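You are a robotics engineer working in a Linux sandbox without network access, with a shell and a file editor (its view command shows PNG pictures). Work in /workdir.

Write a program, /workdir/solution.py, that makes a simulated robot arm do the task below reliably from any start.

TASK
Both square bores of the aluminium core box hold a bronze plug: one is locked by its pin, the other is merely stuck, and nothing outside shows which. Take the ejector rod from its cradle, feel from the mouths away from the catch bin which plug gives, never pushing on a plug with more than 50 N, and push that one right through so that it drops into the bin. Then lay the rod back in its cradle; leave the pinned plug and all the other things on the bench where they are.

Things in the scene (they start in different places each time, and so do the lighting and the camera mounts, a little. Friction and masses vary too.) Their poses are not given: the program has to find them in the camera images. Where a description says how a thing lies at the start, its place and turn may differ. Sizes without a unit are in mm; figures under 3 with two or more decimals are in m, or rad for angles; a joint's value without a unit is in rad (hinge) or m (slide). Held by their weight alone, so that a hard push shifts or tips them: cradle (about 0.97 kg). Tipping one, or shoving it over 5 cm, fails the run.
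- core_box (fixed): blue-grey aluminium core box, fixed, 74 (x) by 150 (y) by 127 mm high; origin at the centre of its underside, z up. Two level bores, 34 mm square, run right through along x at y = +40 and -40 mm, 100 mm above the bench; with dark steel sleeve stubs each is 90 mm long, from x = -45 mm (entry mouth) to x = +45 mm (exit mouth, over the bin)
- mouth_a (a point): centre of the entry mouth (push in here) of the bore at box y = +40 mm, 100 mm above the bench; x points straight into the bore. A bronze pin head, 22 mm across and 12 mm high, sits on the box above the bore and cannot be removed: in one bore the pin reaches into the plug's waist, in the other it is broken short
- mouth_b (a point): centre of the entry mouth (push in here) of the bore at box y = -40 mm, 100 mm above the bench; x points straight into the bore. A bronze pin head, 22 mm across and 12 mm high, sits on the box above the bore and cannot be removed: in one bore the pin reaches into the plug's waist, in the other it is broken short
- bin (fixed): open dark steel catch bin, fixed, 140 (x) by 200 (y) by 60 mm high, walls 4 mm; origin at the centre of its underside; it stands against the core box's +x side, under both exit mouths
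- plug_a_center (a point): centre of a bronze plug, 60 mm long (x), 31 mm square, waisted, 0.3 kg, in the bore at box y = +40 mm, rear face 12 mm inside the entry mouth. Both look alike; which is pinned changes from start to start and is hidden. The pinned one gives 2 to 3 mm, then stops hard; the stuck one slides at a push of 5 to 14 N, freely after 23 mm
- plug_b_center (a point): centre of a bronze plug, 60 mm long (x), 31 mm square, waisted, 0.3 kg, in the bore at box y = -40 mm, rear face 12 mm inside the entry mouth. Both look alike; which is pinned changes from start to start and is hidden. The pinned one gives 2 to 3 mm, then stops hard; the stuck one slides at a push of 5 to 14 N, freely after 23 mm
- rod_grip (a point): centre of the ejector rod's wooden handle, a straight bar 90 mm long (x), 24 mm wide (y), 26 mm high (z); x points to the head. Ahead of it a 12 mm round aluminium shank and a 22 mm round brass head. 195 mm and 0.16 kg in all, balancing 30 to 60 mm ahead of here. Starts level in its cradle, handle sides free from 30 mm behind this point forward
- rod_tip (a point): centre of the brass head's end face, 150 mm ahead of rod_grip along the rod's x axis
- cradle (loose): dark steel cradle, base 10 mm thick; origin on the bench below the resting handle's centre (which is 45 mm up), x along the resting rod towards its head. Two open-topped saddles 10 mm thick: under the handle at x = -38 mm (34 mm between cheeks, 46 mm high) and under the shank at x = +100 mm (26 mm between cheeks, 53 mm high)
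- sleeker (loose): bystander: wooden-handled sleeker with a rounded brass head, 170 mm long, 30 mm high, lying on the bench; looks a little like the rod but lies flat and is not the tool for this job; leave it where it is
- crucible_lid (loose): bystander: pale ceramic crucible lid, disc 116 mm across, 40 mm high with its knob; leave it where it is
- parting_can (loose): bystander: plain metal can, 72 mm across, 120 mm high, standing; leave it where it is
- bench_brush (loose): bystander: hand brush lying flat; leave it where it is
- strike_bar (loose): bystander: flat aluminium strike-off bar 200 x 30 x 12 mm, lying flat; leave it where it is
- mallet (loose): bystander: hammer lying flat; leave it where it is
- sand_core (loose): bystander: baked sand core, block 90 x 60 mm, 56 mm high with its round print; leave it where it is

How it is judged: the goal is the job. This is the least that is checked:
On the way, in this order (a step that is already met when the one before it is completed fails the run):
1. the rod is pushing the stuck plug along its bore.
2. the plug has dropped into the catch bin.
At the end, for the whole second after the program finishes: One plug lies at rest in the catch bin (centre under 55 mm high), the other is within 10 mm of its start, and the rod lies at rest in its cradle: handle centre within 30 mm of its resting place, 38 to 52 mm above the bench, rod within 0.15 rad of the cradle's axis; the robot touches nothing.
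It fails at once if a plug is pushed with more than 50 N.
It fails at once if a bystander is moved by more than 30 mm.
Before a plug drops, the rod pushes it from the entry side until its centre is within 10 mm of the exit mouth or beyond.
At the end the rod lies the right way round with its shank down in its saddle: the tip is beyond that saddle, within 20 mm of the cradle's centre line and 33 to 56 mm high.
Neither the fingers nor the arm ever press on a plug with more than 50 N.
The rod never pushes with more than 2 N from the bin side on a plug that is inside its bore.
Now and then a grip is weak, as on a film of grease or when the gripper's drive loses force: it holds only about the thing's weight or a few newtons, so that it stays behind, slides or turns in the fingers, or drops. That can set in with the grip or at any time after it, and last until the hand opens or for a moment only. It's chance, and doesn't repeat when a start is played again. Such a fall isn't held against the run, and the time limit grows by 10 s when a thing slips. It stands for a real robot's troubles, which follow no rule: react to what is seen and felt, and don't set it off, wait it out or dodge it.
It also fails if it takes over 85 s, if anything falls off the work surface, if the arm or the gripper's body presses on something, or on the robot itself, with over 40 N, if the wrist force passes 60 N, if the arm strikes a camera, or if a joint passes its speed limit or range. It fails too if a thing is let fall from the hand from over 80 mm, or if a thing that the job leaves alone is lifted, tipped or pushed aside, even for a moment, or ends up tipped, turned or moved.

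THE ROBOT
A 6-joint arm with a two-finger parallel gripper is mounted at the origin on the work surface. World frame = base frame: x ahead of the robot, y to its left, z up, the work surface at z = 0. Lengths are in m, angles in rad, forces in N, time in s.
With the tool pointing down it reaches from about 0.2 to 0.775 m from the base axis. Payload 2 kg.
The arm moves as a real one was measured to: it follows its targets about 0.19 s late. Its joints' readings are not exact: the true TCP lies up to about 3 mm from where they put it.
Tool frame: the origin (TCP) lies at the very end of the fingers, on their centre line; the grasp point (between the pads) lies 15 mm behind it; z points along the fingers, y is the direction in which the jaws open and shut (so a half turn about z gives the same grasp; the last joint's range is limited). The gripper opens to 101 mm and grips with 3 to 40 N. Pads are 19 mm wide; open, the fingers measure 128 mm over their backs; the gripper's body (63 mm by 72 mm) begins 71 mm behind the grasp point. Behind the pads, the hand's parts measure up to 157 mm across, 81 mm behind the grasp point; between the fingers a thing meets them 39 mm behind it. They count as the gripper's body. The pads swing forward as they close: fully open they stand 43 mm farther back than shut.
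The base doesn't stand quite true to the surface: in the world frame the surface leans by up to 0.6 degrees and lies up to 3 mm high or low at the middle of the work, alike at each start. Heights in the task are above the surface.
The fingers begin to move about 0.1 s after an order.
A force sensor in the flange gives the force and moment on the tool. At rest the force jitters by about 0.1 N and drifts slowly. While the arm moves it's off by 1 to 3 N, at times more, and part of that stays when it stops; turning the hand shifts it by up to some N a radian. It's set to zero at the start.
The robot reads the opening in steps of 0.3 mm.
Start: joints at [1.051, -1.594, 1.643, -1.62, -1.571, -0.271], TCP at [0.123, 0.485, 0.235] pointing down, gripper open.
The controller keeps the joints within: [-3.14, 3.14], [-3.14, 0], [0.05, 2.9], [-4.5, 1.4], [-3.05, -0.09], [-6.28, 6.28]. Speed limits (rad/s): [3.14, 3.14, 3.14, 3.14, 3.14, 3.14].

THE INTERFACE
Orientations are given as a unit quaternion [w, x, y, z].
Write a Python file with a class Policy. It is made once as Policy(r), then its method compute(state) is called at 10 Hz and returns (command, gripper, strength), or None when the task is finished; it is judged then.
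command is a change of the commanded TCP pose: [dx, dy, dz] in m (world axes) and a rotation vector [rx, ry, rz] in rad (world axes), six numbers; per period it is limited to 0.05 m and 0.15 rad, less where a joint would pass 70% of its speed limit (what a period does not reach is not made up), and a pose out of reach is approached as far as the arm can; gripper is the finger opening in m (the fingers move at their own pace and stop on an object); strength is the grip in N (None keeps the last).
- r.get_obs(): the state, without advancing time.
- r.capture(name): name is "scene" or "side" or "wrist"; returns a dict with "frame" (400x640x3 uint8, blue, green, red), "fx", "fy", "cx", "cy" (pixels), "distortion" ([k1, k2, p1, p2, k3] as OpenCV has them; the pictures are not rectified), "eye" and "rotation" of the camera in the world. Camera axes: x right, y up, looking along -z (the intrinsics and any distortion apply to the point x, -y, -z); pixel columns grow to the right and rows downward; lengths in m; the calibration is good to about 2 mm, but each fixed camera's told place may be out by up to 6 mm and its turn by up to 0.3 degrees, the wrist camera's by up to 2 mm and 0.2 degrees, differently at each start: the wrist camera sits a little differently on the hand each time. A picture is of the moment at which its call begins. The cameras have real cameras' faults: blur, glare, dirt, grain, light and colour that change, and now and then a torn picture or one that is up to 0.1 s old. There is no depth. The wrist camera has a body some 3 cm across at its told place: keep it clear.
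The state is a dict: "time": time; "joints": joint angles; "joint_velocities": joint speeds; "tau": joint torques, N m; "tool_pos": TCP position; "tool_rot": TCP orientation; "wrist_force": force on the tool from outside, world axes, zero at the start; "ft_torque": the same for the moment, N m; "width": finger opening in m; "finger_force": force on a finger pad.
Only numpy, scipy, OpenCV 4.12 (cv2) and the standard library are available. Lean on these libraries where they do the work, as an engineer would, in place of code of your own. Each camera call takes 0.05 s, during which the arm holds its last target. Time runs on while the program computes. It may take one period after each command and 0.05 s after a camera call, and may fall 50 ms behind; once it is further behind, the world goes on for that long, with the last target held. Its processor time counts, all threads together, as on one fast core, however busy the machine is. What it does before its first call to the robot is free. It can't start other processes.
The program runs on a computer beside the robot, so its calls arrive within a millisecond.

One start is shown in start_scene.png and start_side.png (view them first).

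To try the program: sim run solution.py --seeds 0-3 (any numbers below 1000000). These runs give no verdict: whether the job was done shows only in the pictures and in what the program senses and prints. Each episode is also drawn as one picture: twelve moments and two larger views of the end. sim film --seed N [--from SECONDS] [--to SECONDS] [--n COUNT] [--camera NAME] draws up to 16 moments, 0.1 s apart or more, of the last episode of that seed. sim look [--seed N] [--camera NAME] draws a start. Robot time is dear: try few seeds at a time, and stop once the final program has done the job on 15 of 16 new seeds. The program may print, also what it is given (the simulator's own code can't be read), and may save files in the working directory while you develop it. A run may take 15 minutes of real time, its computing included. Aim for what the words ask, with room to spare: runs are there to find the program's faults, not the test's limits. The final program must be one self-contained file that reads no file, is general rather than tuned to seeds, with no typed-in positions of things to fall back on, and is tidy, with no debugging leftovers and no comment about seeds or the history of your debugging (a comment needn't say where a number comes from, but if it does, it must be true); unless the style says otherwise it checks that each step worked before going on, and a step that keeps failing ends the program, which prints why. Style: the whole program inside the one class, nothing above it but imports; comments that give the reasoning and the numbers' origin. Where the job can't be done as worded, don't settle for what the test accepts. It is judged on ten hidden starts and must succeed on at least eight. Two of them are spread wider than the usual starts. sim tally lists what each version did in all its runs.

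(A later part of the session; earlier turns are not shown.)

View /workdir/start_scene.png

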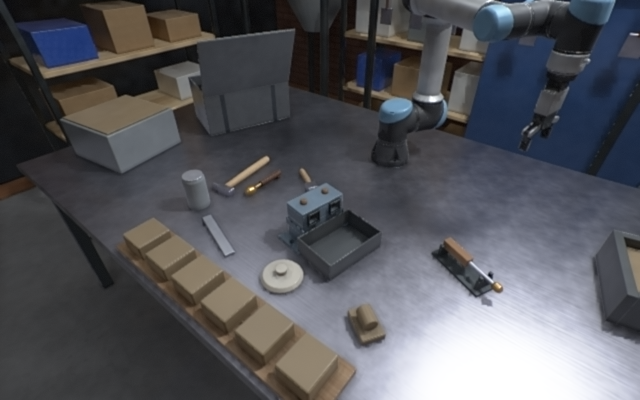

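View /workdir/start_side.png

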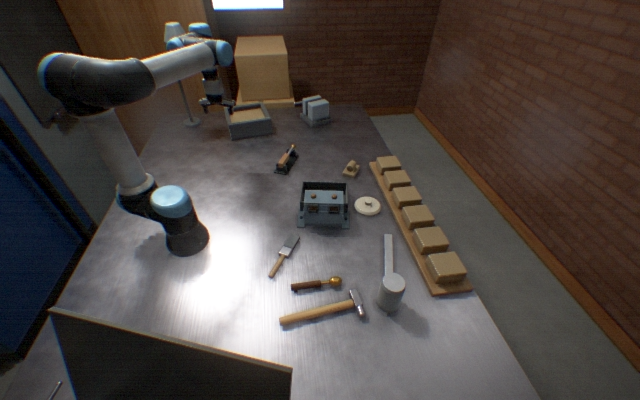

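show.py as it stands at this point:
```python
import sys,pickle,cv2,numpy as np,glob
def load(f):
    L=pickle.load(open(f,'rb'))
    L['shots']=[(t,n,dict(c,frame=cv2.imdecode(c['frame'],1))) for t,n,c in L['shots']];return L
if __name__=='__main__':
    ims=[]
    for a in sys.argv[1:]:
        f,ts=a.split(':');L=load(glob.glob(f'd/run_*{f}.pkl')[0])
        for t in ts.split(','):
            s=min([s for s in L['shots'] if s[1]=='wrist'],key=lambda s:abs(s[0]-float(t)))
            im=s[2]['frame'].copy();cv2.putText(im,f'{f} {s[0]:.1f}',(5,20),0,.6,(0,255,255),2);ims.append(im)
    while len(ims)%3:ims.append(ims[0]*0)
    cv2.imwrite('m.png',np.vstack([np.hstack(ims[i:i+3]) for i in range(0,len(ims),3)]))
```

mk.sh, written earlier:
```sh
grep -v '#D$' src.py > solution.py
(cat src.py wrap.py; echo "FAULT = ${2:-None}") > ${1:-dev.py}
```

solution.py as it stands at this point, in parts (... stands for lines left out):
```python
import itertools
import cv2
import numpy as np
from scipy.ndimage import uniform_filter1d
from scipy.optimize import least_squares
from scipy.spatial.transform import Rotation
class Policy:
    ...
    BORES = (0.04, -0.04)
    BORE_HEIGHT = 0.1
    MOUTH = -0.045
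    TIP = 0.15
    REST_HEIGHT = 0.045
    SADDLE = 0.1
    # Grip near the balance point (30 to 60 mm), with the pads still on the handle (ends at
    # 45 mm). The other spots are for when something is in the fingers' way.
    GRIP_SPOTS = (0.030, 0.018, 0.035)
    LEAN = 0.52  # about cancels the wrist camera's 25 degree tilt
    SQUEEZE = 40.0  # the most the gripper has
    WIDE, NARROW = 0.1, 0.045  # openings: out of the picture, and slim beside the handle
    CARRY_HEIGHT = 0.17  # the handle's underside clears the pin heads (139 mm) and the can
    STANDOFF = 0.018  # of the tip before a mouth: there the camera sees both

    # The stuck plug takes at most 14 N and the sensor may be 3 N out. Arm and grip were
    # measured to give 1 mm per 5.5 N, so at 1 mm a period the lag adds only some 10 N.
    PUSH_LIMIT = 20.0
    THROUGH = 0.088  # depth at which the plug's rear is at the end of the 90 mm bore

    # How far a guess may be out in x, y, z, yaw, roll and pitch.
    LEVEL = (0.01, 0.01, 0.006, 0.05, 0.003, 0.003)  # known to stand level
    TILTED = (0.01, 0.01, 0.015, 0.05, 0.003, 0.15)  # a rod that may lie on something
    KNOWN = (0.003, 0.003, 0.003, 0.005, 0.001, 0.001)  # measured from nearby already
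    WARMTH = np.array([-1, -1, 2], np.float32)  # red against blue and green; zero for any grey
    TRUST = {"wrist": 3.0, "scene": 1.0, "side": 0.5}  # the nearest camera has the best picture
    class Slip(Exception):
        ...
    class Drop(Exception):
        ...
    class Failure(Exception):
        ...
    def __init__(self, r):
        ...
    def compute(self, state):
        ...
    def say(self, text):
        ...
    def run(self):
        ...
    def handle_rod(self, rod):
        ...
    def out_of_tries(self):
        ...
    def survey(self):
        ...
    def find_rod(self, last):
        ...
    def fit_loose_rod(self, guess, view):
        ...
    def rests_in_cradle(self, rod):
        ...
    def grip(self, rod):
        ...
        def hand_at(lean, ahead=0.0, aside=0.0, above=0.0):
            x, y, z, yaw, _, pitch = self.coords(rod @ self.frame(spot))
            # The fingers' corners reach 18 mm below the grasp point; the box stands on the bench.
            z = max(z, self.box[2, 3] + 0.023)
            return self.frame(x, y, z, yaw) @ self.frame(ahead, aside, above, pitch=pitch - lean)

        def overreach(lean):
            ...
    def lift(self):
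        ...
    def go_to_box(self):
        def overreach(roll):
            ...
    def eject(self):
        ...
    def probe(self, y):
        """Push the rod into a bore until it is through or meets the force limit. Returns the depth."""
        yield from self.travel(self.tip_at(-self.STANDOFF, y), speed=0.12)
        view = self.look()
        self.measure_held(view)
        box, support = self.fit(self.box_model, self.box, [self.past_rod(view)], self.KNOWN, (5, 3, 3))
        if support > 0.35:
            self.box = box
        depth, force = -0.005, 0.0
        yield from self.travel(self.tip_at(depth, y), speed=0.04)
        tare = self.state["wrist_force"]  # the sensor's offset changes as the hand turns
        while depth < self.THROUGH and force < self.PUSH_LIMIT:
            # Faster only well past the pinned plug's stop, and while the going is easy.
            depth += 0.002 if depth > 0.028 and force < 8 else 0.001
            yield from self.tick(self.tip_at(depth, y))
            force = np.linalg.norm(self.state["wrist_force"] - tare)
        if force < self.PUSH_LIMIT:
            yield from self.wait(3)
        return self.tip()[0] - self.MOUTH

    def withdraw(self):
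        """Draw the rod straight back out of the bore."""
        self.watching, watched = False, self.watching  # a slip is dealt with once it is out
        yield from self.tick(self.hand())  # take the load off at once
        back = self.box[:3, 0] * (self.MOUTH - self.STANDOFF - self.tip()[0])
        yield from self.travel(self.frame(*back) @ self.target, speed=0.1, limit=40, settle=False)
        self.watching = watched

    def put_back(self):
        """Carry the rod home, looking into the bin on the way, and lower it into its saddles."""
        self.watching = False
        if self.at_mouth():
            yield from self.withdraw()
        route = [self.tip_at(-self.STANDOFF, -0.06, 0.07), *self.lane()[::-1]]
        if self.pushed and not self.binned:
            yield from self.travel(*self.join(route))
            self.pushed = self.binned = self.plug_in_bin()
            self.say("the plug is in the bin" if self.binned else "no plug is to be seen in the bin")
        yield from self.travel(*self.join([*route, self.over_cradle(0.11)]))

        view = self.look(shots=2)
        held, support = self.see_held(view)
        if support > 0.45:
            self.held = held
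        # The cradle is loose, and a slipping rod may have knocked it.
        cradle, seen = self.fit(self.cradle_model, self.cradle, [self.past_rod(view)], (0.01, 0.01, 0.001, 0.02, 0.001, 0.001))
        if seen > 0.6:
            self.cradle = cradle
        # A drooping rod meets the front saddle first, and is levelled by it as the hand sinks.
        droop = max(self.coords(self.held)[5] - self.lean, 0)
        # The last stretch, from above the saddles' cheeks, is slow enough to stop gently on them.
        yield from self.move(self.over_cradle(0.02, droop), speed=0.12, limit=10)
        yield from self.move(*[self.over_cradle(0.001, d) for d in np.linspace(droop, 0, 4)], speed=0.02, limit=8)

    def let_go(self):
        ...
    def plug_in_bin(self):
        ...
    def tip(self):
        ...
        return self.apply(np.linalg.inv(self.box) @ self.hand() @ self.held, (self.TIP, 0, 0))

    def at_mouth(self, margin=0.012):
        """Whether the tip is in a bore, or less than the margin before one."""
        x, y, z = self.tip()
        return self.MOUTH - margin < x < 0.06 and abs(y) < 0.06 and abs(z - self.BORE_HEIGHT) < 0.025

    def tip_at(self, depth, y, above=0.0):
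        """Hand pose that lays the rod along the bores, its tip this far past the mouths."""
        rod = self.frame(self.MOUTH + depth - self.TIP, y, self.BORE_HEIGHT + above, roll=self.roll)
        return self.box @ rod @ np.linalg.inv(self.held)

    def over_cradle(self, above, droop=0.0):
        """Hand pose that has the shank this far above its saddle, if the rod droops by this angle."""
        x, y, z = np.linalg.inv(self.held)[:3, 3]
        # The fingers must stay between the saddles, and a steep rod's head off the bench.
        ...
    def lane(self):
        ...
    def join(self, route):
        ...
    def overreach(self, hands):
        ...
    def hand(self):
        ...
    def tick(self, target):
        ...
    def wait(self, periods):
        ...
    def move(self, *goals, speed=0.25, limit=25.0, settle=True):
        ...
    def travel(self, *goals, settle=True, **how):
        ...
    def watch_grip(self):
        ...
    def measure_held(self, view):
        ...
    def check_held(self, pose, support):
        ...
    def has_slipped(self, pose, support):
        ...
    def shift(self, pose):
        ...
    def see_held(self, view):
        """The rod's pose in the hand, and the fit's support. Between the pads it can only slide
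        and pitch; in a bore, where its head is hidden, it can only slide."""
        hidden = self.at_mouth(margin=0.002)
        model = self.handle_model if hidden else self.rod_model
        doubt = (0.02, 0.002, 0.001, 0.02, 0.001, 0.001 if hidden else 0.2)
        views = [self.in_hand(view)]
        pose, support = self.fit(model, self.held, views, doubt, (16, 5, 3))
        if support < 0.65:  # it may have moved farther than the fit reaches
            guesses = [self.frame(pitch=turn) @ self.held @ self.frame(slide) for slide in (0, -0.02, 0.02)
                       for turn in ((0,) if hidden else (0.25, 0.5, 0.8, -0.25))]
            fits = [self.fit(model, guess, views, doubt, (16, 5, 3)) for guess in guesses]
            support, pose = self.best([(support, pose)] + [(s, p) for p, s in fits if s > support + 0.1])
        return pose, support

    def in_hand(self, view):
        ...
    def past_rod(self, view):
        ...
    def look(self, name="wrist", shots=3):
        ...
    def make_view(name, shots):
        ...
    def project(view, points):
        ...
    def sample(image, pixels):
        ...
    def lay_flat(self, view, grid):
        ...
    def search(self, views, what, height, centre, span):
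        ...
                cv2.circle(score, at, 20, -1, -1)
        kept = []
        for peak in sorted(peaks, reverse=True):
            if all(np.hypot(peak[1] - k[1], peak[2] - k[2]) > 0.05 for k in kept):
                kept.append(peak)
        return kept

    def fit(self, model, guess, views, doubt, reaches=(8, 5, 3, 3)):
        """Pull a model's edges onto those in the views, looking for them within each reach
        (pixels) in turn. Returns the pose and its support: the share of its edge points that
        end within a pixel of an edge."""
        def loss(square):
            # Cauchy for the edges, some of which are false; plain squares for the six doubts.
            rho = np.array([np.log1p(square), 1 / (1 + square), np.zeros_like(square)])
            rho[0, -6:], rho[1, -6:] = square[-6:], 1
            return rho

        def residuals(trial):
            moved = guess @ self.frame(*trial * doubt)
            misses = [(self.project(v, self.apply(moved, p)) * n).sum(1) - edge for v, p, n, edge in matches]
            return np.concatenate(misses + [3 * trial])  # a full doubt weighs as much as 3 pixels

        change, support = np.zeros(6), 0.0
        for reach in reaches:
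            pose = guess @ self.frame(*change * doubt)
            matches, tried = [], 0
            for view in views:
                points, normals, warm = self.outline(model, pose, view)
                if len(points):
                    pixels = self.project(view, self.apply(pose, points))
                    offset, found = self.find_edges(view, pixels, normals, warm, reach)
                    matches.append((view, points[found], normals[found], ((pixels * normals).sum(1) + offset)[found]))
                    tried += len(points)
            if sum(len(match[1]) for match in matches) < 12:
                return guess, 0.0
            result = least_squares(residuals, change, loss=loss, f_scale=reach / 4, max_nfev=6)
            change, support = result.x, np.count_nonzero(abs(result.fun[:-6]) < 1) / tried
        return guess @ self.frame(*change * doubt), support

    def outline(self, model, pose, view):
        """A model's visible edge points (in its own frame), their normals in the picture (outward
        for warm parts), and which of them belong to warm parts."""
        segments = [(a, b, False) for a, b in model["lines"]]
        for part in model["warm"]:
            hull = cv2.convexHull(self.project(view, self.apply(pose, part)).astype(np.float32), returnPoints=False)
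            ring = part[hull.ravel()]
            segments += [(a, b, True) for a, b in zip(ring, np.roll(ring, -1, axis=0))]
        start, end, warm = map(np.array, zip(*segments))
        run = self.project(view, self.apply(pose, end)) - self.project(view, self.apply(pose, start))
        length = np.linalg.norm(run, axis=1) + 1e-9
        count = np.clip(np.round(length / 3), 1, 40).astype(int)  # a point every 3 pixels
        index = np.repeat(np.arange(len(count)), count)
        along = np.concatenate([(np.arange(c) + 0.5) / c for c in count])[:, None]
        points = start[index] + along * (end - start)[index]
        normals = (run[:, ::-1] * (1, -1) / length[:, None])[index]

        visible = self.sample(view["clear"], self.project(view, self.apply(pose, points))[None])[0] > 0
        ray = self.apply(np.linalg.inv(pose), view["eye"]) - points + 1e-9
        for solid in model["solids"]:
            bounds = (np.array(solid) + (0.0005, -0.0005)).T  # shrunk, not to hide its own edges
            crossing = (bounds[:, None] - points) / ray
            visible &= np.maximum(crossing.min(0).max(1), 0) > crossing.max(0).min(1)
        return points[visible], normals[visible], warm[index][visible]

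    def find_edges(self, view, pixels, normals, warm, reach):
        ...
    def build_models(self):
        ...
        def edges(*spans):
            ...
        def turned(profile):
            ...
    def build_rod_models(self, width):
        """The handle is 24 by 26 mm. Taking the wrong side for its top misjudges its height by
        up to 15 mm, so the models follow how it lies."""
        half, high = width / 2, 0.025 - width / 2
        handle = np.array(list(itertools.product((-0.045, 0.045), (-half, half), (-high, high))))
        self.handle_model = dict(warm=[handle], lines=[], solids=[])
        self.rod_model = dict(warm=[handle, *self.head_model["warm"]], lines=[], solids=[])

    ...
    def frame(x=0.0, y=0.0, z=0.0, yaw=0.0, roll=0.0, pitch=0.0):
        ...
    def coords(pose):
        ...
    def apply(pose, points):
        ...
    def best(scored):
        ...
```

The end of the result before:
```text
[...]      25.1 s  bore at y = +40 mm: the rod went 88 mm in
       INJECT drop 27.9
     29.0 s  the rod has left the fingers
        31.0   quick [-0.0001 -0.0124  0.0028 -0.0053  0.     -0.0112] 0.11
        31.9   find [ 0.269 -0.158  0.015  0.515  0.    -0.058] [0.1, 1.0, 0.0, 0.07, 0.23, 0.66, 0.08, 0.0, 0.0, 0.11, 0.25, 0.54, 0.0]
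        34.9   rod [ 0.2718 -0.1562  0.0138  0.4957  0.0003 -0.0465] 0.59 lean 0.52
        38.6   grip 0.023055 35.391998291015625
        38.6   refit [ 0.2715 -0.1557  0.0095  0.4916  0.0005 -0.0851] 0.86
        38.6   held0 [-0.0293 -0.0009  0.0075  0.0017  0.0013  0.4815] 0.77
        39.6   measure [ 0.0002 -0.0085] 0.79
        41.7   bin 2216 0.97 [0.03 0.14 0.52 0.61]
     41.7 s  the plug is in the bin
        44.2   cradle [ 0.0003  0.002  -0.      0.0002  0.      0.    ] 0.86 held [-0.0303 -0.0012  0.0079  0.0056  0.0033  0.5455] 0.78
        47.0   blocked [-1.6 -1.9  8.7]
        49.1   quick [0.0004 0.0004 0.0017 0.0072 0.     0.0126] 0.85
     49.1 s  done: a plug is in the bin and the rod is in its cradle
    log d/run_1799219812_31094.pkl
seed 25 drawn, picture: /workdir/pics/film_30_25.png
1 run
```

```bash
cd /workdir; python3 - <<'E'
s=open('src.py').read()
def rep(a,b):
    global s
    assert s.count(a)>=1,a
    s=s.replace(a,b)
rep("def fit(self, model, guess, views, doubt, reaches=(8, 5, 3, 3)):","def fit(self, model, guess, views, doubt, reaches=(8, 5, 3, 3), pivot=(0, 0, 0)):")
rep('''(pixels) in turn. Returns the pose and its support: the share of its edge points that
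        end within a pixel of an edge."""
''','''(pixels) in turn; it turns about the pivot. Returns the pose and its support: the share
        of its edge points that end within a pixel of an edge."""
        def moved(trial):
            step = self.frame(*trial * doubt)
            step[:3, 3] += pivot - step[:3, :3] @ pivot
            return guess @ step

''')
rep('''            moved = guess @ self.frame(*trial * doubt)
            misses = [(self.project(v, self.apply(moved, p))''','''            tried_pose = moved(trial)
            misses = [(self.project(v, self.apply(tried_pose, p))''')
rep("pose = guess @ self.frame(*change * doubt)","pose = moved(change)")
rep("return guess @ self.frame(*change * doubt), support","return moved(change), support")
rep('''        views = [self.in_hand(view)]
        pose, support = self.fit(model, self.held, views, doubt, (16, 5, 3))''','''        views = [self.in_hand(view)]

        def fit_from(guess):
            return self.fit(model, guess, views, doubt, (16, 5, 3), pivot=np.linalg.inv(guess)[:3, 3])

        pose, support = fit_from(self.held)''')
rep("fits = [self.fit(model, guess, views, doubt, (16, 5, 3)) for guess in guesses]","fits = [fit_from(guess) for guess in guesses]")
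rep("self.box[2, 3] + 0.023","self.box[2, 3] + 0.021")
rep('''        if seen > 0.6:
            self.cradle = cradle''','''        if seen > 0.6 and np.linalg.norm((cradle - self.cradle)[:3, 3]) > 0.003:  # more than this view's error
            self.cradle = cradle''')
open('src.py','w').write(s)
E
sh mk.sh; cat > can.py <<'E'
from show import *
from solution import Policy
P=Policy(None);ims=[];seen=set()
for f in sorted(glob.glob('d/run_*')):
    L=load(f);B=L['states'][-1]['box'];key=tuple((B[:2,3]*100).round())
    if key in seen: continue
    seen.add(key)
    v=P.make_view('side',[s[2] for s in L['shots'] if s[1]=='side'][:2])
    x,y=np.meshgrid(np.arange(-.45,.07,.002),np.arange(-.2,.2,.002))
    im=P.sample(v['colour'],P.project(v,P.apply(B,np.dstack([x,y,x*0+.12]))));im=np.clip(im/im.mean()*120,0,255).astype(np.uint8)
    for yy in(.04,-.04): cv2.rectangle(im,(int((.45-.258)*500),int((yy-.012+.2)*500)),(int((.45-.063)*500),int((yy+.012+.2)*500)),(0,255,0))
    cv2.putText(im,f[-9:-4],(3,12),0,.4,(0,0,255));ims.append(im)
while len(ims)%7:ims.append(ims[0]*0)
cv2.imwrite('m.png',np.vstack([np.hstack(ims[i:i+7]) for i in range(0,len(ims),7)]))
E
sim run dev.py --seeds 30-37 > o1; grep -v -e wide -e trace -e refit -e grip -e held0 o1; python3 can.py
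```

View /workdir/m.png

```text
seed 30: ran (43.35 s, 1.25 s of it while the program computed)
  peaks (forces smoothed over 0.04 s; joint_speed as a share of its limit): {'wrist_N': 25.64, 'joint_speed': 0.56}
  printed:
         2.2   survey [1.32 0.77 0.78] [1.37 1.17 0.81 0.85 0.72 0.58]
         5.7   rod [0.3966 0.3285 0.0403 0.7336 0.0001 0.0003] 0.84 lean 0.52
         9.5   measure [-0.     -0.0027] 0.77
         9.5   roll 0.0 [ 0.505  0.018 -0.002  1.472 -0.    -0.   ]
        13.7   box [ 0.0018 -0.0038 -0.002   0.0016  0.     -0.0003] [0.71, 0.33, 0.71, 0.29, 0.68]
        15.4   measure [ 0.0001 -0.0052] 0.77
        15.4   box2 [-0.0003 -0.0002  0.0006  0.0005 -0.     -0.    ] 0.68
     19.5 s  bore at y = +40 mm: the rod went 15 mm in
        21.7   measure [0.0001 0.0033] 0.79
        21.7   box2 [ 0.0008 -0.0005  0.0001 -0.0002  0.     -0.    ] 0.54
     30.9 s  bore at y = -40 mm: the rod went 88 mm in
        35.1   bin 2908 0.97 [0.07 0.3  0.55 0.63]
     35.1 s  the plug is in the bin
        36.9   cradle [ 0.0004  0.0015  0.     -0.0007 -0.     -0.    ] 1.0 held [-0.0255 -0.0022  0.0144  0.0037  0.0025  0.5234] 0.79
        41.8   quick [-0.0007  0.0006  0.0028  0.0045  0.      0.0195] 0.86
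     41.8 s  done: a plug is in the bin and the rod is in its cradle
    log d/run_1799220107_22966.pkl
seed 31: ran (45.37 s, 1.07 s of it while the program computed)
  peaks (forces smoothed over 0.04 s; joint_speed as a share of its limit): {'wrist_N': 24.89, 'joint_speed': 0.37}
  printed:
         2.2   survey [1.27 0.63 0.72] [1.45 1.04 0.78 0.78 0.68 0.63]
         6.0   rod [ 0.486   0.4111  0.0438  0.9443 -0.0001  0.0003] 0.86 lean 0.52
         9.6   measure [-0.     -0.0007] 0.87
         9.6   roll 0.0 [ 0.506 -0.094 -0.004  1.544 -0.    -0.   ]
        14.6   box [ 0.0061 -0.0067  0.0007 -0.0017  0.0001 -0.0003] [0.66, 0.37, 0.65, 0.29, 0.37]
        16.4   measure [-0.0025  0.0325] 0.65
        16.4   box2 [ 0.0005  0.     -0.0001  0.0006 -0.     -0.    ] 0.61
     20.6 s  bore at y = +40 mm: the rod went 17 mm in
        23.0   measure [ 0.0025 -0.0294] 0.86
        23.0   box2 [ 0.001  -0.      0.0011 -0.0011  0.0001  0.    ] 0.71
     32.0 s  bore at y = -40 mm: the rod went 88 mm in
        36.2   bin 2572 0.97 [0.02 0.22 0.46 0.5 ]
     36.2 s  the plug is in the bin
        38.9   cradle [ 0.0001  0.0007  0.     -0.0004 -0.      0.    ] 1.0 held [-0.0252 -0.0031  0.0142 -0.0021 -0.0011  0.5312] 0.84
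        43.8   quick [-0.0005 -0.0002 -0.0009  0.004  -0.     -0.004 ] 0.85
     43.8 s  done: a plug is in the bin and the rod is in its cradle
    log d/run_1799220109_22967.pkl
seed 32: ran (43.42 s, 0.52 s of it while the program computed)
  peaks (forces smoothed over 0.04 s; joint_speed as a share of its limit): {'wrist_N': 23.47, 'joint_speed': 0.4}
  printed:
         2.2   survey [1.3  0.71 0.75] [1.66 1.23 0.76 0.82 0.62 0.75]
         5.8   rod [0.4591 0.3842 0.0413 1.0287 0.     0.0003] 0.84 lean 0.52
         9.5   measure [-0.     -0.0078] 0.81
         9.5   roll 0.0 [ 0.482  0.012 -0.003  1.611 -0.    -0.   ]
        14.0   box [ 0.0025 -0.0043  0.001  -0.0059 -0.0001 -0.0002] [0.69, 0.34, 0.69, 0.3, 0.53]
        15.7   measure [-0.     -0.0002] 0.8
        15.7   box2 [ 0.0001  0.     -0.     -0.0003  0.     -0.    ] 0.78
     19.6 s  bore at y = +40 mm: the rod went 14 mm in
        21.7   measure [0.     0.0012] 0.86
        21.7   box2 [ 0.0013 -0.0004  0.0003 -0.0001 -0.     -0.    ] 0.71
     30.6 s  bore at y = -40 mm: the rod went 88 mm in
        34.8   bin 2952 0.97 [0.02 0.3  0.52 0.6 ]
     34.8 s  the plug is in the bin
        37.0   cradle [ 0.0008  0.0012  0.0001  0.0003 -0.     -0.    ] 0.97 held [-0.0255 -0.0015  0.0145 -0.0016 -0.0006  0.5222] 0.82
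        41.9   quick [-0.0004  0.0004  0.0003  0.0019  0.      0.0052] 0.84
     41.9 s  done: a plug is in the bin and the rod is in its cradle
    log d/run_1799220109_22969.pkl
seed 33: ran (36.45 s, 0.55 s of it while the program computed)
  peaks (forces smoothed over 0.04 s; joint_speed as a share of its limit): {'wrist_N': 4.39, 'joint_speed': 0.48}
  printed:
         2.2   survey [1.29 0.86 0.69] [1.5  1.03 0.87 0.78 0.82 0.74]
         5.6   rod [ 0.5385  0.2584  0.0416  0.5886 -0.      0.0003] 0.86 lean 0.52
         9.4   measure [0.0001 0.003 ] 0.83
         9.4   roll 0.0 [ 0.55  -0.086 -0.004  1.44  -0.    -0.   ]
        13.7   box [ 0.0053 -0.0038 -0.0007 -0.01    0.     -0.0002] [0.63, 0.33, 0.65, 0.27, 0.41]
        15.2   measure [0.    0.005] 0.88
        15.2   box2 [-0.     -0.0004 -0.0004  0.0005  0.     -0.    ] 0.66
     24.1 s  bore at y = +40 mm: the rod went 88 mm in
        28.0   bin 1936 0.97 [0.02 0.06 0.53 0.56]
     28.0 s  the plug is in the bin
        30.0   cradle [ 0.0005  0.001   0.      0.0009 -0.     -0.    ] 0.7 held [-0.0254 -0.0018  0.0142  0.0001  0.0003  0.5269] 0.81
        34.9   quick [-0.001   0.0003  0.0046  0.0018 -0.      0.033 ] 0.84
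     34.9 s  done: a plug is in the bin and the rod is in its cradle
    log d/run_1799220108_22968.pkl
seed 34: ran (42.81 s, 0.41 s of it while the program computed)
  peaks (forces smoothed over 0.04 s; joint_speed as a share of its limit): {'wrist_N': 27.41, 'joint_speed': 0.45}
  printed:
         2.2   survey [1.35 0.76 0.72] [1.45 1.04 0.67 0.69 0.48 0.55]
         5.5   rod [ 0.5043  0.2733  0.0413  0.858  -0.      0.0003] 0.87 lean 0.52
         9.2   measure [ 0.     -0.0037] 0.83
         9.2   roll 0.0 [ 0.471 -0.014 -0.003  1.633  0.    -0.   ]
        13.5   box [ 0.0016 -0.0047 -0.0002  0.0041 -0.0001 -0.0003] [0.73, 0.37, 0.73, 0.22, 0.71]
        15.1   measure [ 0.0001 -0.0003] 0.79
        15.1   box2 [-0.0002  0.0001  0.0009 -0.0004  0.      0.    ] 0.88
     19.2 s  bore at y = +40 mm: the rod went 16 mm in
        21.3   measure [ 0.     -0.0008] 0.81
        21.3   box2 [ 0.0005 -0.0004  0.0004 -0.0011  0.     -0.    ] 0.71
     30.2 s  bore at y = -40 mm: the rod went 88 mm in
        34.4   bin 2948 0.97 [0.04 0.32 0.6  0.64]
     34.4 s  the plug is in the bin
        36.4   cradle [ 0.0007  0.0005 -0.      0.0011  0.      0.    ] 0.97 held [-0.0254 -0.0013  0.0143  0.0027  0.0018  0.5298] 0.84
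        41.3   quick [-0.0007 -0.0003  0.0017  0.0097 -0.      0.016 ] 0.85
     41.3 s  done: a plug is in the bin and the rod is in its cradle
    log d/run_1799220245_7495.pkl
seed 35: ran (37.87 s, 1.67 s of it while the program computed)
  peaks (forces smoothed over 0.04 s; joint_speed as a share of its limit): {'wrist_N': 7.54, 'joint_speed': 0.54}
  printed:
         2.2   survey [1.3  0.78 0.67] [1.43 1.11 0.82 0.73 0.74 0.64]
         6.2   rod [ 0.4398  0.3425  0.0409  0.5867 -0.0001  0.0003] 0.87 lean 0.52
         9.9   measure [-0.     0.003] 0.79
         9.9   roll 0.0 [ 0.47  -0.023 -0.004  1.373 -0.    -0.   ]
        14.3   box [ 0.0025 -0.0041 -0.0017 -0.0056 -0.     -0.0003] [0.58, 0.18, 0.6, 0.32, 0.58]
        16.5   measure [0.0007 0.064 ] 0.81
        16.5   box2 [ 0.0006 -0.0005 -0.0001  0.0009 -0.     -0.    ] 0.61
     25.5 s  bore at y = +40 mm: the rod went 88 mm in
        29.4   bin 2532 0.97 [0.04 0.23 0.61 0.66]
     29.4 s  the plug is in the bin
        31.4   cradle [ 0.0005  0.0013 -0.      0.0006  0.      0.    ] 1.0 held [-0.0248 -0.0022  0.0157  0.0023  0.0012  0.5949] 0.79
        34.2   blocked [-1.6 -0.7  9. ]
        36.3   quick [ 0.0008 -0.     -0.0024  0.0086  0.     -0.0076] 0.85
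     36.3 s  done: a plug is in the bin and the rod is in its cradle
    log d/run_1799220276_9840.pkl
seed 36: ran (43.26 s, 0.46 s of it while the program computed)
  peaks (forces smoothed over 0.04 s; joint_speed as a share of its limit): {'wrist_N': 22.41, 'joint_speed': 0.38}
  printed:
         2.2   survey [1.35 0.69 0.65] [1.51 1.11 0.49 0.61 0.66 0.74]
         5.8   rod [ 0.457   0.3553  0.0417  0.9114 -0.0001  0.0004] 0.82 lean 0.52
         9.5   measure [-0.     -0.0008] 0.82
         9.5   roll 0.0 [ 0.546 -0.07  -0.005  1.399  0.    -0.   ]
        14.0   box [ 0.0048 -0.0034  0.001  -0.0019 -0.0001 -0.0003] [0.67, 0.64, 0.67, 0.29, 0.42]
        15.4   measure [0.0001 0.0079] 0.86
        15.4   box2 [ 0.0001  0.     -0.0003  0.0008 -0.     -0.    ] 0.7
     19.3 s  bore at y = +40 mm: the rod went 14 mm in
        21.4   measure [0.     0.0002] 0.86
        21.4   box2 [ 0.0007 -0.0007  0.0009 -0.0022  0.0001 -0.    ] 0.74
     30.3 s  bore at y = -40 mm: the rod went 88 mm in
        34.5   bin 2980 0.97 [0.08 0.27 0.4  0.52]
     34.5 s  the plug is in the bin
        36.7   cradle [ 0.0005  0.0017 -0.     -0.0008  0.      0.    ] 1.0 held [-0.025  -0.0028  0.0146  0.0037  0.0023  0.5344] 0.81
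        41.7   quick [-0.0005  0.0002  0.0025  0.0071 -0.      0.0223] 0.84
     41.7 s  done: a plug is in the bin and the rod is in its cradle
    log d/run_1799220275_9842.pkl
seed 37: ran (36.8 s, 0.7 s of it while the program computed)
  peaks (forces smoothed over 0.04 s; joint_speed as a share of its limit): {'wrist_N': 3.69, 'joint_speed': 0.49}
  printed:
         2.2   survey [1.16 0.66 0.97] [1.48 1.11 0.72 0.79 0.66 0.57]
         5.7   rod [ 0.3424  0.3057  0.0408  1.0653 -0.      0.0004] 0.83 lean 0.52
         9.5   measure [-0.      0.0015] 0.81
         9.5   roll 0.0 [ 0.469 -0.056 -0.004  1.663  0.    -0.   ]
        13.9   box [ 0.0015 -0.0042 -0.0008 -0.0047 -0.0001 -0.0004] [0.67, 0.25, 0.7, 0.16, 0.66]
        15.4   measure [-0.0002 -0.0041] 0.76
        15.4   box2 [-0.     -0.0002 -0.      0.0006 -0.     -0.    ] 0.83
     24.3 s  bore at y = +40 mm: the rod went 88 mm in
        28.2   bin 2316 0.97 [0.03 0.17 0.55 0.66]
     28.2 s  the plug is in the bin
        30.3   cradle [ 0.0008  0.0006  0.0001  0.0003 -0.     -0.    ] 0.9 held [-0.0253 -0.0012  0.0141 -0.0011 -0.0004  0.5285] 0.83
        35.2   quick [-0.0008 -0.0001  0.0037  0.0051  0.      0.0328] 0.87
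     35.2 s  done: a plug is in the bin and the rod is in its cradle
    log d/run_1799220288_10997.pkl
seed 30 drawn, picture: /workdir/pics/film_40_30.png
seed 31 drawn, picture: /workdir/pics/film_40_31.png
seed 32 drawn, picture: /workdir/pics/film_40_32.png
seed 33 drawn, picture: /workdir/pics/film_40_33.png
seed 34 drawn, picture: /workdir/pics/film_40_34.png
seed 35 drawn, picture: /workdir/pics/film_40_35.png
seed 36 drawn, picture: /workdir/pics/film_40_36.png
seed 37 drawn, picture: /workdir/pics/film_40_37.png
8 run
```

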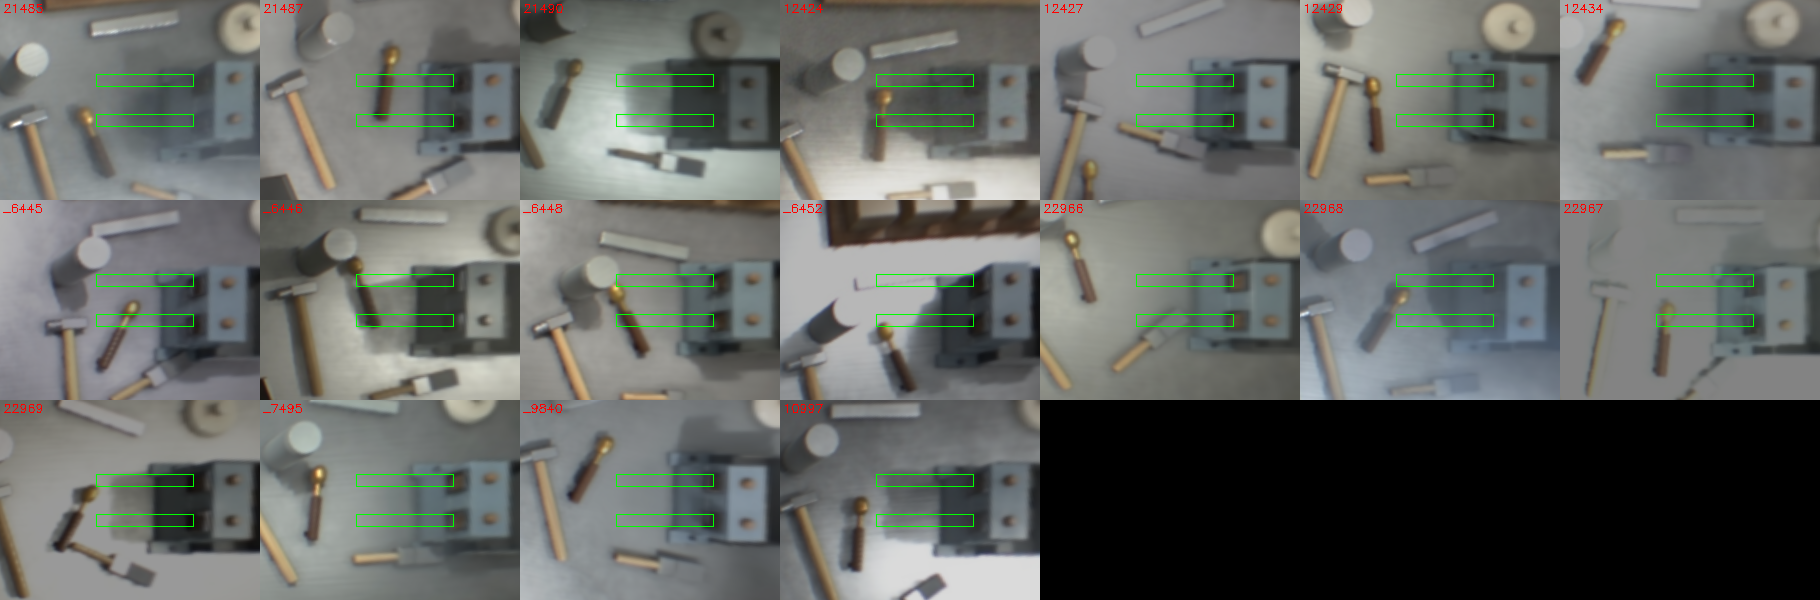

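```bash
cd /workdir; cat > z.py <<'E'
from show import *
from dev import _P
P=_P(None);ims=[]
for f,t in(('22967',16.4),('22967',23),('6452',25.9),('9840',16.5)):
    L=load(glob.glob(f'd/run_*{f}.pkl')[0]);P.camera=L['camera']
    s=[s for s in L['shots'] if s[1]=='wrist' and abs(s[0]-t)<.06];v=P.make_view('wrist',[x[2] for x in s[:3]])
    im=cv2.resize(v['frame'][20:270,270:390],None,fx=4,fy=4,interpolation=cv2.INTER_CUBIC);ims.append(im)
    print([x for x in L['said'] if x[1].startswith('held ') and f=='9840' and x[0]<17])
cv2.imwrite('m.png',np.hstack(ims))
E
python3 z.py
```

View /workdir/m.png

```text
[]
[]
[]
[(9.9, 'held [-0.     0.003] 0.79 0.02332 35.3'), (10.3, 'held [0.     0.0009] 0.79 0.02332 35.3'), (10.65, 'held [0.0008 0.0512] 0.79 0.023585 14.5'), (11.0, 'held [0.0008 0.0674] 0.79 0.023055 45.1'), (11.35, 'held [0.0006 0.0565] 0.6 0.023055 45.2'), (11.8417, 'held [0.0006 0.0618] 0.73 0.023055 45.2'), (12.1917, 'held [0.0007 0.0712] 0.8 0.023055 45.2'), (12.5417, 'held [0.0007 0.068 ] 0.78 0.023055 45.2'), (12.8917, 'held [0.0005 0.0705] 0.75 0.023055 45.2'), (13.2417, 'held [0.0006 0.0624] 0.73 0.023055 45.2'), (13.5917, 'held [0.0007 0.0659] 0.79 0.023055 45.2'), (13.9417, 'held [0.0006 0.0545] 0.65 0.023055 45.2'), (14.2917, 'held [0.0006 0.0593] 0.63 0.023055 45.2'), (15.1667, 'held [0.0004 0.0456] 0.64 0.023055 45.2'), (15.6667, 'held [0.0005 0.0514] 0.63 0.023055 45.2'), (16.125, 'held [0.0007 0.0646] 0.77 0.023055 45.2'), (16.475, 'held [0.0006 0.0633] 0.7 0.023055 45.2'), (16.475, 'held [0.0007 0.064 ] 0.81 0.023055 45.2'), (16.975, 'held [-0.0001 -0.0005] 0.79 0.023055 45.2')]
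```

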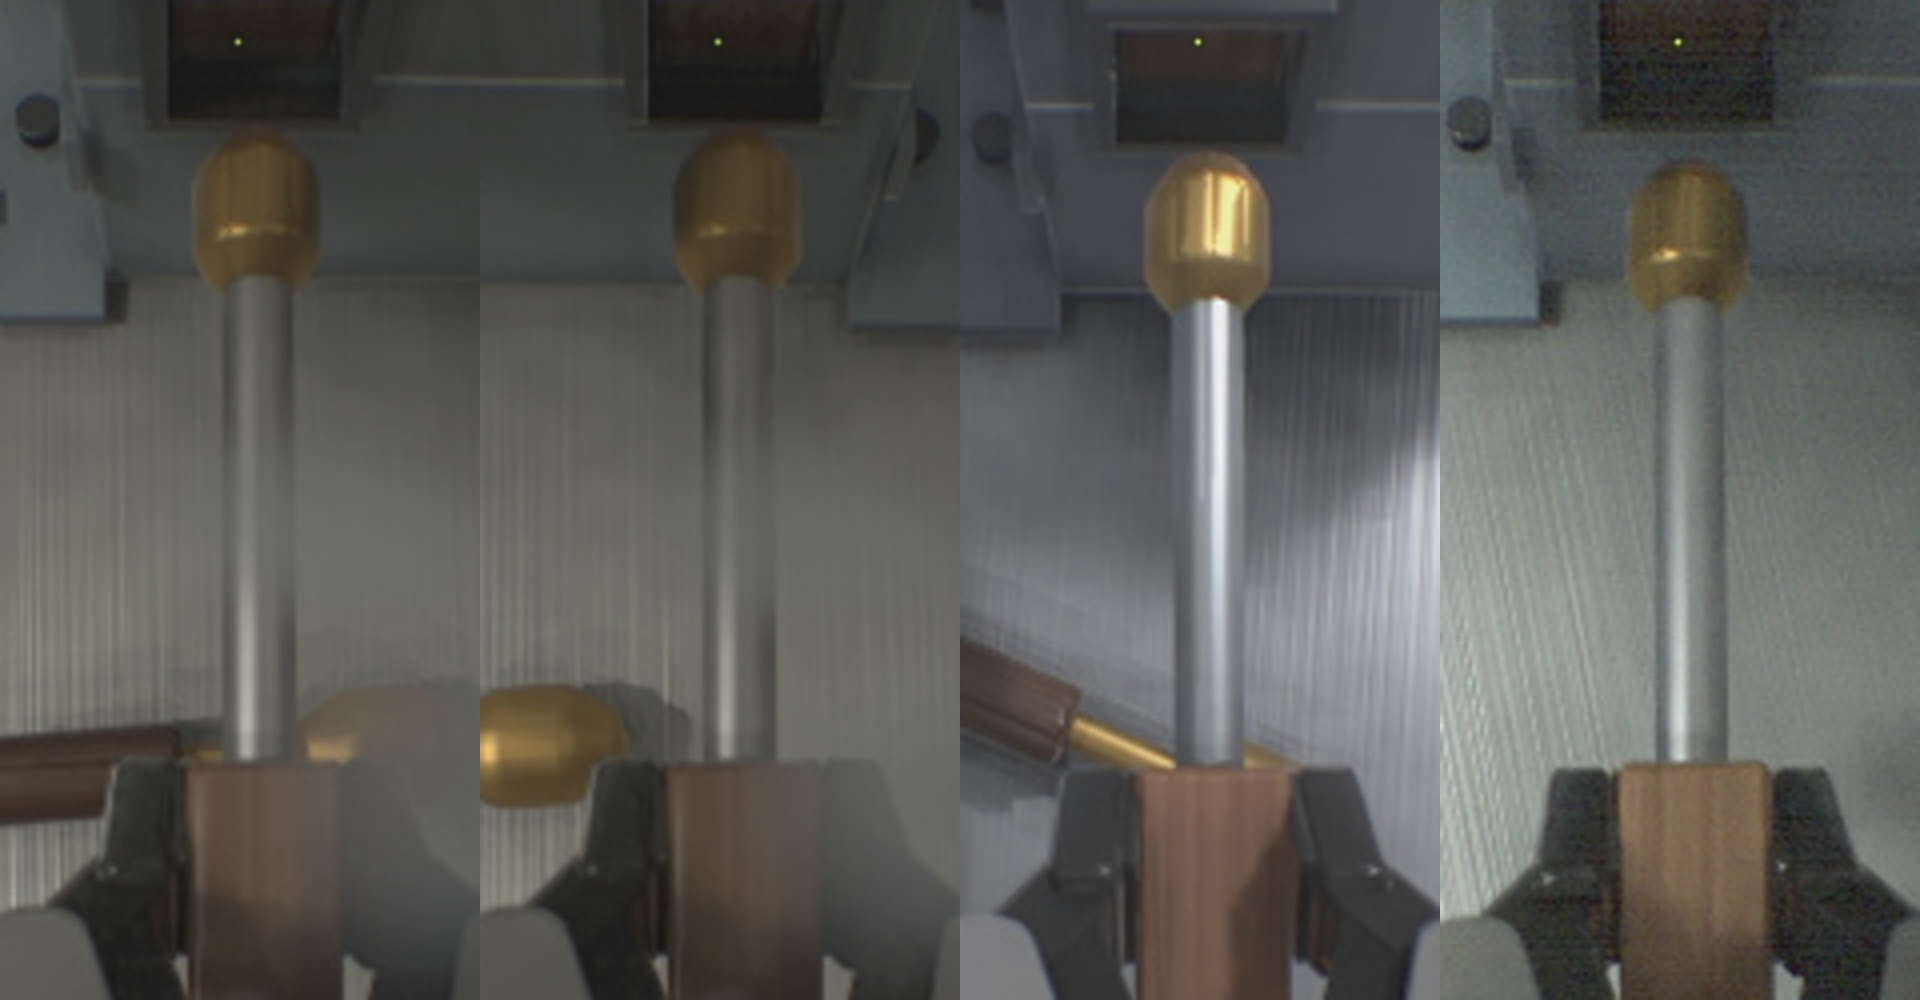

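```bash
cd /workdir; python3 - <<'E'
s=open('src.py').read()
def rep(a,b):
    global s
    assert s.count(a)==1,a
    s=s.replace(a,b)
rep('''        model = self.handle_model if hidden else self.rod_model
''','''        # Brass on the bench may show behind the corners of the handle's front edge. Its middle
        # always borders on the grey shank, and is counted three more times.
        front = np.array([(0.045, y, self.handle_top) for y in (0.005, -0.005)])
        model = dict(self.handle_model if hidden else self.rod_model, warm_lines=[front] * 3)
''')
rep('''        segments = [(a, b, False) for a, b in model["lines"]]
''','''        segments = [(a, b, False) for a, b in model["lines"]] + [(a, b, True) for a, b in model.get("warm_lines", [])]
''')
rep('''        half, high = width / 2, 0.025 - width / 2
        handle = np.array(list(itertools.product((-0.045, 0.045), (-half, half), (-high, high))))''','''        self.handle_top = 0.025 - width / 2
        handle = np.array(list(itertools.product((-1, 1), repeat=3))) * (0.045, width / 2, self.handle_top)''')
rep('''    STANDOFF = 0.018  # of the tip before a mouth: there the camera sees both
''','''    STANDOFF = 0.018  # of the tip before a mouth: there the camera sees both
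    # The can may stand just behind the rod's tail. Pitched by DIP, the tail passes 10 mm over
    # it, and the rod is level only with its tip past ENTRY, half way to the plug.
    DIP, ENTRY = 0.23, 0.006
''')
rep('''    def tip_at(self, depth, y, above=0.0):
        """Hand pose that lays the rod along the bores, its tip this far past the mouths."""
        rod = self.frame(self.MOUTH + depth - self.TIP, y, self.BORE_HEIGHT + above, roll=self.roll)
        return self.box @ rod @ np.linalg.inv(self.held)''','''    def tip_at(self, depth, y, above=0.0, dip=0.0):
        """Hand pose that points the rod along the bores, its tip this far past the mouths."""
        tip = self.frame(self.MOUTH + depth, y, self.BORE_HEIGHT + above, pitch=dip)
        return self.box @ tip @ self.frame(-self.TIP, roll=self.roll) @ np.linalg.inv(self.held)''')
rep("yield from self.travel(self.tip_at(-self.STANDOFF, y), speed=0.12)","yield from self.travel(self.tip_at(-self.STANDOFF, y, dip=self.DIP), speed=0.12)")
rep('''        depth, force = -0.005, 0.0
        yield from self.travel(self.tip_at(depth, y), speed=0.04)
''','''        depth, force = self.ENTRY, 0.0
        # Slow enough to stop gently, should the head meet the sleeve's edge.
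        if not (yield from self.move(self.tip_at(depth, y, dip=self.DIP), speed=0.018, limit=8, settle=False)):
            return self.tip()[0] - self.MOUTH
        yield from self.travel(self.tip_at(depth, y), speed=0.05)
''')
rep('''        """Draw the rod straight back out of the bore."""
        self.watching, watched = False, self.watching  # a slip is dealt with once it is out
        yield from self.tick(self.hand())  # take the load off at once
        back = self.box[:3, 0] * (self.MOUTH - self.STANDOFF - self.tip()[0])
        yield from self.travel(self.frame(*back) @ self.target, speed=0.1, limit=40, settle=False)
''','''        """Draw the rod out of the bore the way it went in."""
        self.watching, watched = False, self.watching  # a slip is dealt with once it is out
        x, y, _ = self.tip()
        y = min(self.BORES, key=lambda bore: abs(bore - y))
        depth = min(x - self.MOUTH, self.ENTRY)
        yield from self.tick(self.hand())  # take the load off at once
        yield from self.travel(self.tip_at(depth, y), speed=0.1, limit=40, settle=False)
        yield from self.travel(self.tip_at(depth, y, dip=self.DIP), self.tip_at(-self.STANDOFF, y, dip=self.DIP),
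                               speed=0.07, settle=False)
''')
open('src.py','w').write(s)
E
sh mk.sh; cat > z.py <<'E'
from show import *
from dev import _P
P=_P(None);P.dbg=lambda *a:None
for f in sorted(glob.glob('d/run_*'))[-8:]:
    L=load(f);P.camera=L['camera'];S={s['time']:s for s in L['states']};out=[];H=None
    for t,n,c in L['shots']:
        st=S[t]
        if n!='wrist' or st['held'] is None: continue
        if H is None:H=st['held']
        P.state=st;P.held=H;P.box=st['box']
        p,s=P.see_held(P.make_view(n,[c]));out.append((*P.shift(p),s))
    out=np.array(out);print(f,len(out),out.min(0).round(4),out.max(0).round(4),(out[:,2]<.65).sum())
E
python3 z.py;  sim run dev.py --seeds 25,31,38,39 > o1; grep -v -e refit -e grip -e held0 o1
```

```text
d/run_1799220107_22966.pkl 71 [-0.0004 -0.0481  0.6566] [0.0004 0.0159 0.9808] 0
d/run_1799220108_22968.pkl 53 [-0.0001 -0.0075  0.7677] [0.0002 0.011  1.    ] 0
d/run_1799220109_22967.pkl 75 [-0.0005 -0.0221  0.6162] [0.0001 0.0133 1.    ] 1
d/run_1799220109_22969.pkl 71 [-0.0006 -0.0545  0.7   ] [0.0001 0.0048 1.    ] 0
d/run_1799220245_7495.pkl 71 [ 0.     -0.0108  0.7576] [0.0004 0.0094 1.    ] 0
d/run_1799220275_9842.pkl 71 [-0.0001 -0.0073  0.7677] [0.0001 0.0145 1.    ] 0
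d/run_1799220276_9840.pkl 53 [-0.0002 -0.      0.6771] [0.0009 0.0938 0.9423] 0
d/run_1799220288_10997.pkl 53 [-0.0003 -0.0138  0.7083] [0.0001 0.02   1.    ] 0
seed 25: ran (38.54 s, 0.49 s of it while the program computed)
  peaks (forces smoothed over 0.04 s; joint_speed as a share of its limit): {'wrist_N': 3.81, 'joint_speed': 0.45}
  printed:
         2.2   survey [1.34 0.86 0.68] [1.19 0.97 0.72 0.68 0.5  0.56]
         5.9   rod [0.4062 0.3926 0.0416 0.6357 0.     0.0003] 0.88 lean 0.52
         9.6   measure [ 0.    -0.003] 0.84
         9.6   roll 0.0 [ 0.581 -0.101 -0.006  1.497  0.    -0.   ]
        14.4   box [ 0.002  -0.0042  0.0013 -0.0025 -0.0002 -0.0003] [0.72, 0.34, 0.73, 0.23, 0.72]
        15.7   measure [ 0.0002 -0.005 ] 0.84
        15.7   box2 [-0.0001 -0.0005 -0.0001 -0.0001  0.      0.    ] 0.9
        25.4   trace max 4.5 10/8.3/0.5 11/9.5/0.6 12/10.3/0.6 13/11.2/1.3 14/12.1/3.2 15/12.9/3.8 16/13.8/4.1 17/15.1/4.3 18/15.9/4.0 19/16.8/3.3 20/18.1/3.8
     25.4 s  bore at y = +40 mm: the rod went 88 mm in
        29.6   bin 2108 0.97 [0.03 0.14 0.52 0.61]
     29.6 s  the plug is in the bin
        32.1   cradle [ 0.0004  0.0019 -0.     -0.0003 -0.      0.    ] 1.0 held [-0.0255 -0.0007  0.0145  0.0018  0.0011  0.5204] 0.82
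        37.0   quick [-0.0008  0.0004  0.0023  0.0056  0.      0.0163] 0.85
     37.0 s  done: a plug is in the bin and the rod is in its cradle
    log d/run_1799220641_30985.pkl
seed 31: ran (46.93 s, 0.57 s of it while the program computed)
  peaks (forces smoothed over 0.04 s; joint_speed as a share of its limit): {'wrist_N': 25.51, 'joint_speed': 0.37}
  printed:
         2.2   survey [1.27 0.63 0.72] [1.45 1.04 0.78 0.78 0.68 0.63]
         6.0   rod [ 0.4861  0.4112  0.0437  0.9445 -0.      0.0003] 0.88 lean 0.52
         9.7   measure [-0.     -0.0008] 0.88
         9.7   roll 0.0 [ 0.506 -0.094 -0.004  1.544 -0.    -0.   ]
        14.7   box [ 0.0063 -0.0068  0.0003 -0.0003 -0.     -0.0003] [0.52, 0.38, 0.66, 0.22, 0.36]
        16.0   measure [ 0.0001 -0.0007] 0.87
        16.0   box2 [-0.      0.0001 -0.0004 -0.0006  0.     -0.0001] 0.68
        20.8   trace max 23.2 10/8.4/0.5 11/9.3/0.8 12/10.5/0.6 13/11.3/2.6 14/11.8/3.5 15/13.1/3.1 16/13.6/6.7 17/13.9/11.7 18/14.3/18.2 19/14.5/23.2
     20.8 s  bore at y = +40 mm: the rod went 15 mm in
        23.6   measure [0.0001 0.001 ] 0.85
        23.6   box2 [ 0.001  -0.0003  0.0001 -0.0002  0.     -0.    ] 0.66
        33.3   trace max 4.1 10/8.4/1.2 11/9.3/1.2 12/10.5/0.4 13/11.1/3.5 14/11.8/4.0 15/13.1/3.9 16/13.9/3.6 17/14.8/3.8 18/16.1/3.2 19/16.9/3.1 20/17.8/3.2
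     33.3 s  bore at y = -40 mm: the rod went 88 mm in
        37.8   bin 2628 0.97 [0.02 0.23 0.46 0.49]
     37.8 s  the plug is in the bin
        40.5   cradle [ 0.      0.0007  0.     -0.0006 -0.      0.    ] 1.0 held [-0.0254 -0.0032  0.0138 -0.0016 -0.0008  0.5219] 0.88
        45.4   quick [-0.0006 -0.0001 -0.0003  0.003   0.      0.0001] 0.85
     45.4 s  done: a plug is in the bin and the rod is in its cradle
    log d/run_1799220640_30986.pkl
seed 38: ran (45.42 s, 0.37 s of it while the program computed)
  peaks (forces smoothed over 0.04 s; joint_speed as a share of its limit): {'wrist_N': 21.69, 'joint_speed': 0.38}
  printed:
         2.2   survey [1.39 0.82 0.75] [1.47 1.05 0.73 0.65 0.46 0.48]
         5.6   rod [0.481  0.3556 0.0411 0.9919 0.0001 0.0003] 0.87 lean 0.52
         9.4   measure [-0.     -0.0087] 0.81
         9.4   roll 0.0 [ 0.537 -0.023 -0.004  1.557  0.    -0.   ]
        13.8   box [ 0.0038 -0.0061  0.001   0.0002 -0.     -0.0003] [0.79, 0.37, 0.8, 0.27, 0.38]
        15.1   measure [ 0.0001 -0.0028] 0.78
        15.1   box2 [-0.0005 -0.0001  0.0008 -0.0001  0.      0.    ] 0.65
        19.9   trace max 20.7 10/8.4/0.6 11/9.3/0.4 12/10.5/0.6 13/11.3/1.4 14/12.1/4.2 15/13.1/4.2 16/13.9/4.6 17/14.4/9.4 18/14.9/16.5 19/15.1/20.7
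     19.9 s  bore at y = +40 mm: the rod went 15 mm in
        22.7   measure [-0.      0.0011] 0.82
        22.7   box2 [ 0.001  -0.0003  0.0001  0.0008 -0.     -0.    ] 0.71
        32.4   trace max 4.7 10/8.4/0.7 11/9.3/0.3 12/10.5/0.6 13/11.3/0.7 14/12.0/4.5 15/13.1/4.1 16/13.8/4.4 17/14.8/4.1 18/16.0/3.7 19/16.8/4.0 20/17.8/3.7
     32.4 s  bore at y = -40 mm: the rod went 88 mm in
        36.9   bin 3028 0.97 [0.06 0.33 0.62 0.66]
     36.9 s  the plug is in the bin
        39.0   cradle [ 0.0007  0.0014  0.      0.0006 -0.     -0.    ] 1.0 held [-0.025  -0.0025  0.0143  0.0021  0.0017  0.5224] 0.78
        43.9   quick [-0.0008  0.0002  0.002   0.0063 -0.      0.0092] 0.84
     43.9 s  done: a plug is in the bin and the rod is in its cradle
    log d/run_1799220641_30988.pkl
seed 39: ran (37.32 s, 0.37 s of it while the program computed)
  peaks (forces smoothed over 0.04 s; joint_speed as a share of its limit): {'wrist_N': 3.53, 'joint_speed': 0.54}
  printed:
         2.2   survey [1.29 0.71 0.75] [1.37 1.03 0.73 0.76 0.48 0.55]
         5.7   rod [0.484  0.3555 0.0416 0.5323 0.     0.0003] 0.87 lean 0.52
         9.5   measure [ 0.     -0.0013] 0.83
         9.5   roll 0.0 [ 0.497  0.015 -0.003  1.468 -0.    -0.   ]
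        13.7   box [ 0.0043 -0.0038  0.0013 -0.0079 -0.     -0.0002] [0.74, 0.46, 0.74, 0.26, 0.37]
        15.0   measure [ 0.0001 -0.0033] 0.84
        15.0   box2 [ 0.0001 -0.     -0.0005  0.0019 -0.     -0.    ] 0.79
        24.8   trace max 4.6 10/8.5/1.0 11/9.3/1.2 12/10.3/1.5 13/11.5/1.3 14/12.1/3.6 15/12.9/3.9 16/14.2/4.1 17/15.0/4.1 18/15.9/4.1 19/17.2/4.3 20/18.0/3.8
     24.8 s  bore at y = +40 mm: the rod went 88 mm in
        29.0   bin 2256 0.97 [0.03 0.15 0.52 0.55]
     29.0 s  the plug is in the bin
        31.0   cradle [-0.      0.0015  0.     -0.0004 -0.      0.    ] 1.0 held [-0.025  -0.003   0.0143  0.0042  0.0025  0.525 ] 0.82
        35.9   quick [-0.0011  0.      0.0044  0.0094 -0.      0.0304] 0.84
     35.9 s  done: a plug is in the bin and the rod is in its cradle
    log d/run_1799220641_30989.pkl
seed 25 drawn, picture: /workdir/pics/film_44_25.png
seed 31 drawn, picture: /workdir/pics/film_44_31.png
seed 38 drawn, picture: /workdir/pics/film_44_38.png
seed 39 drawn, picture: /workdir/pics/film_44_39.png
4 run
```

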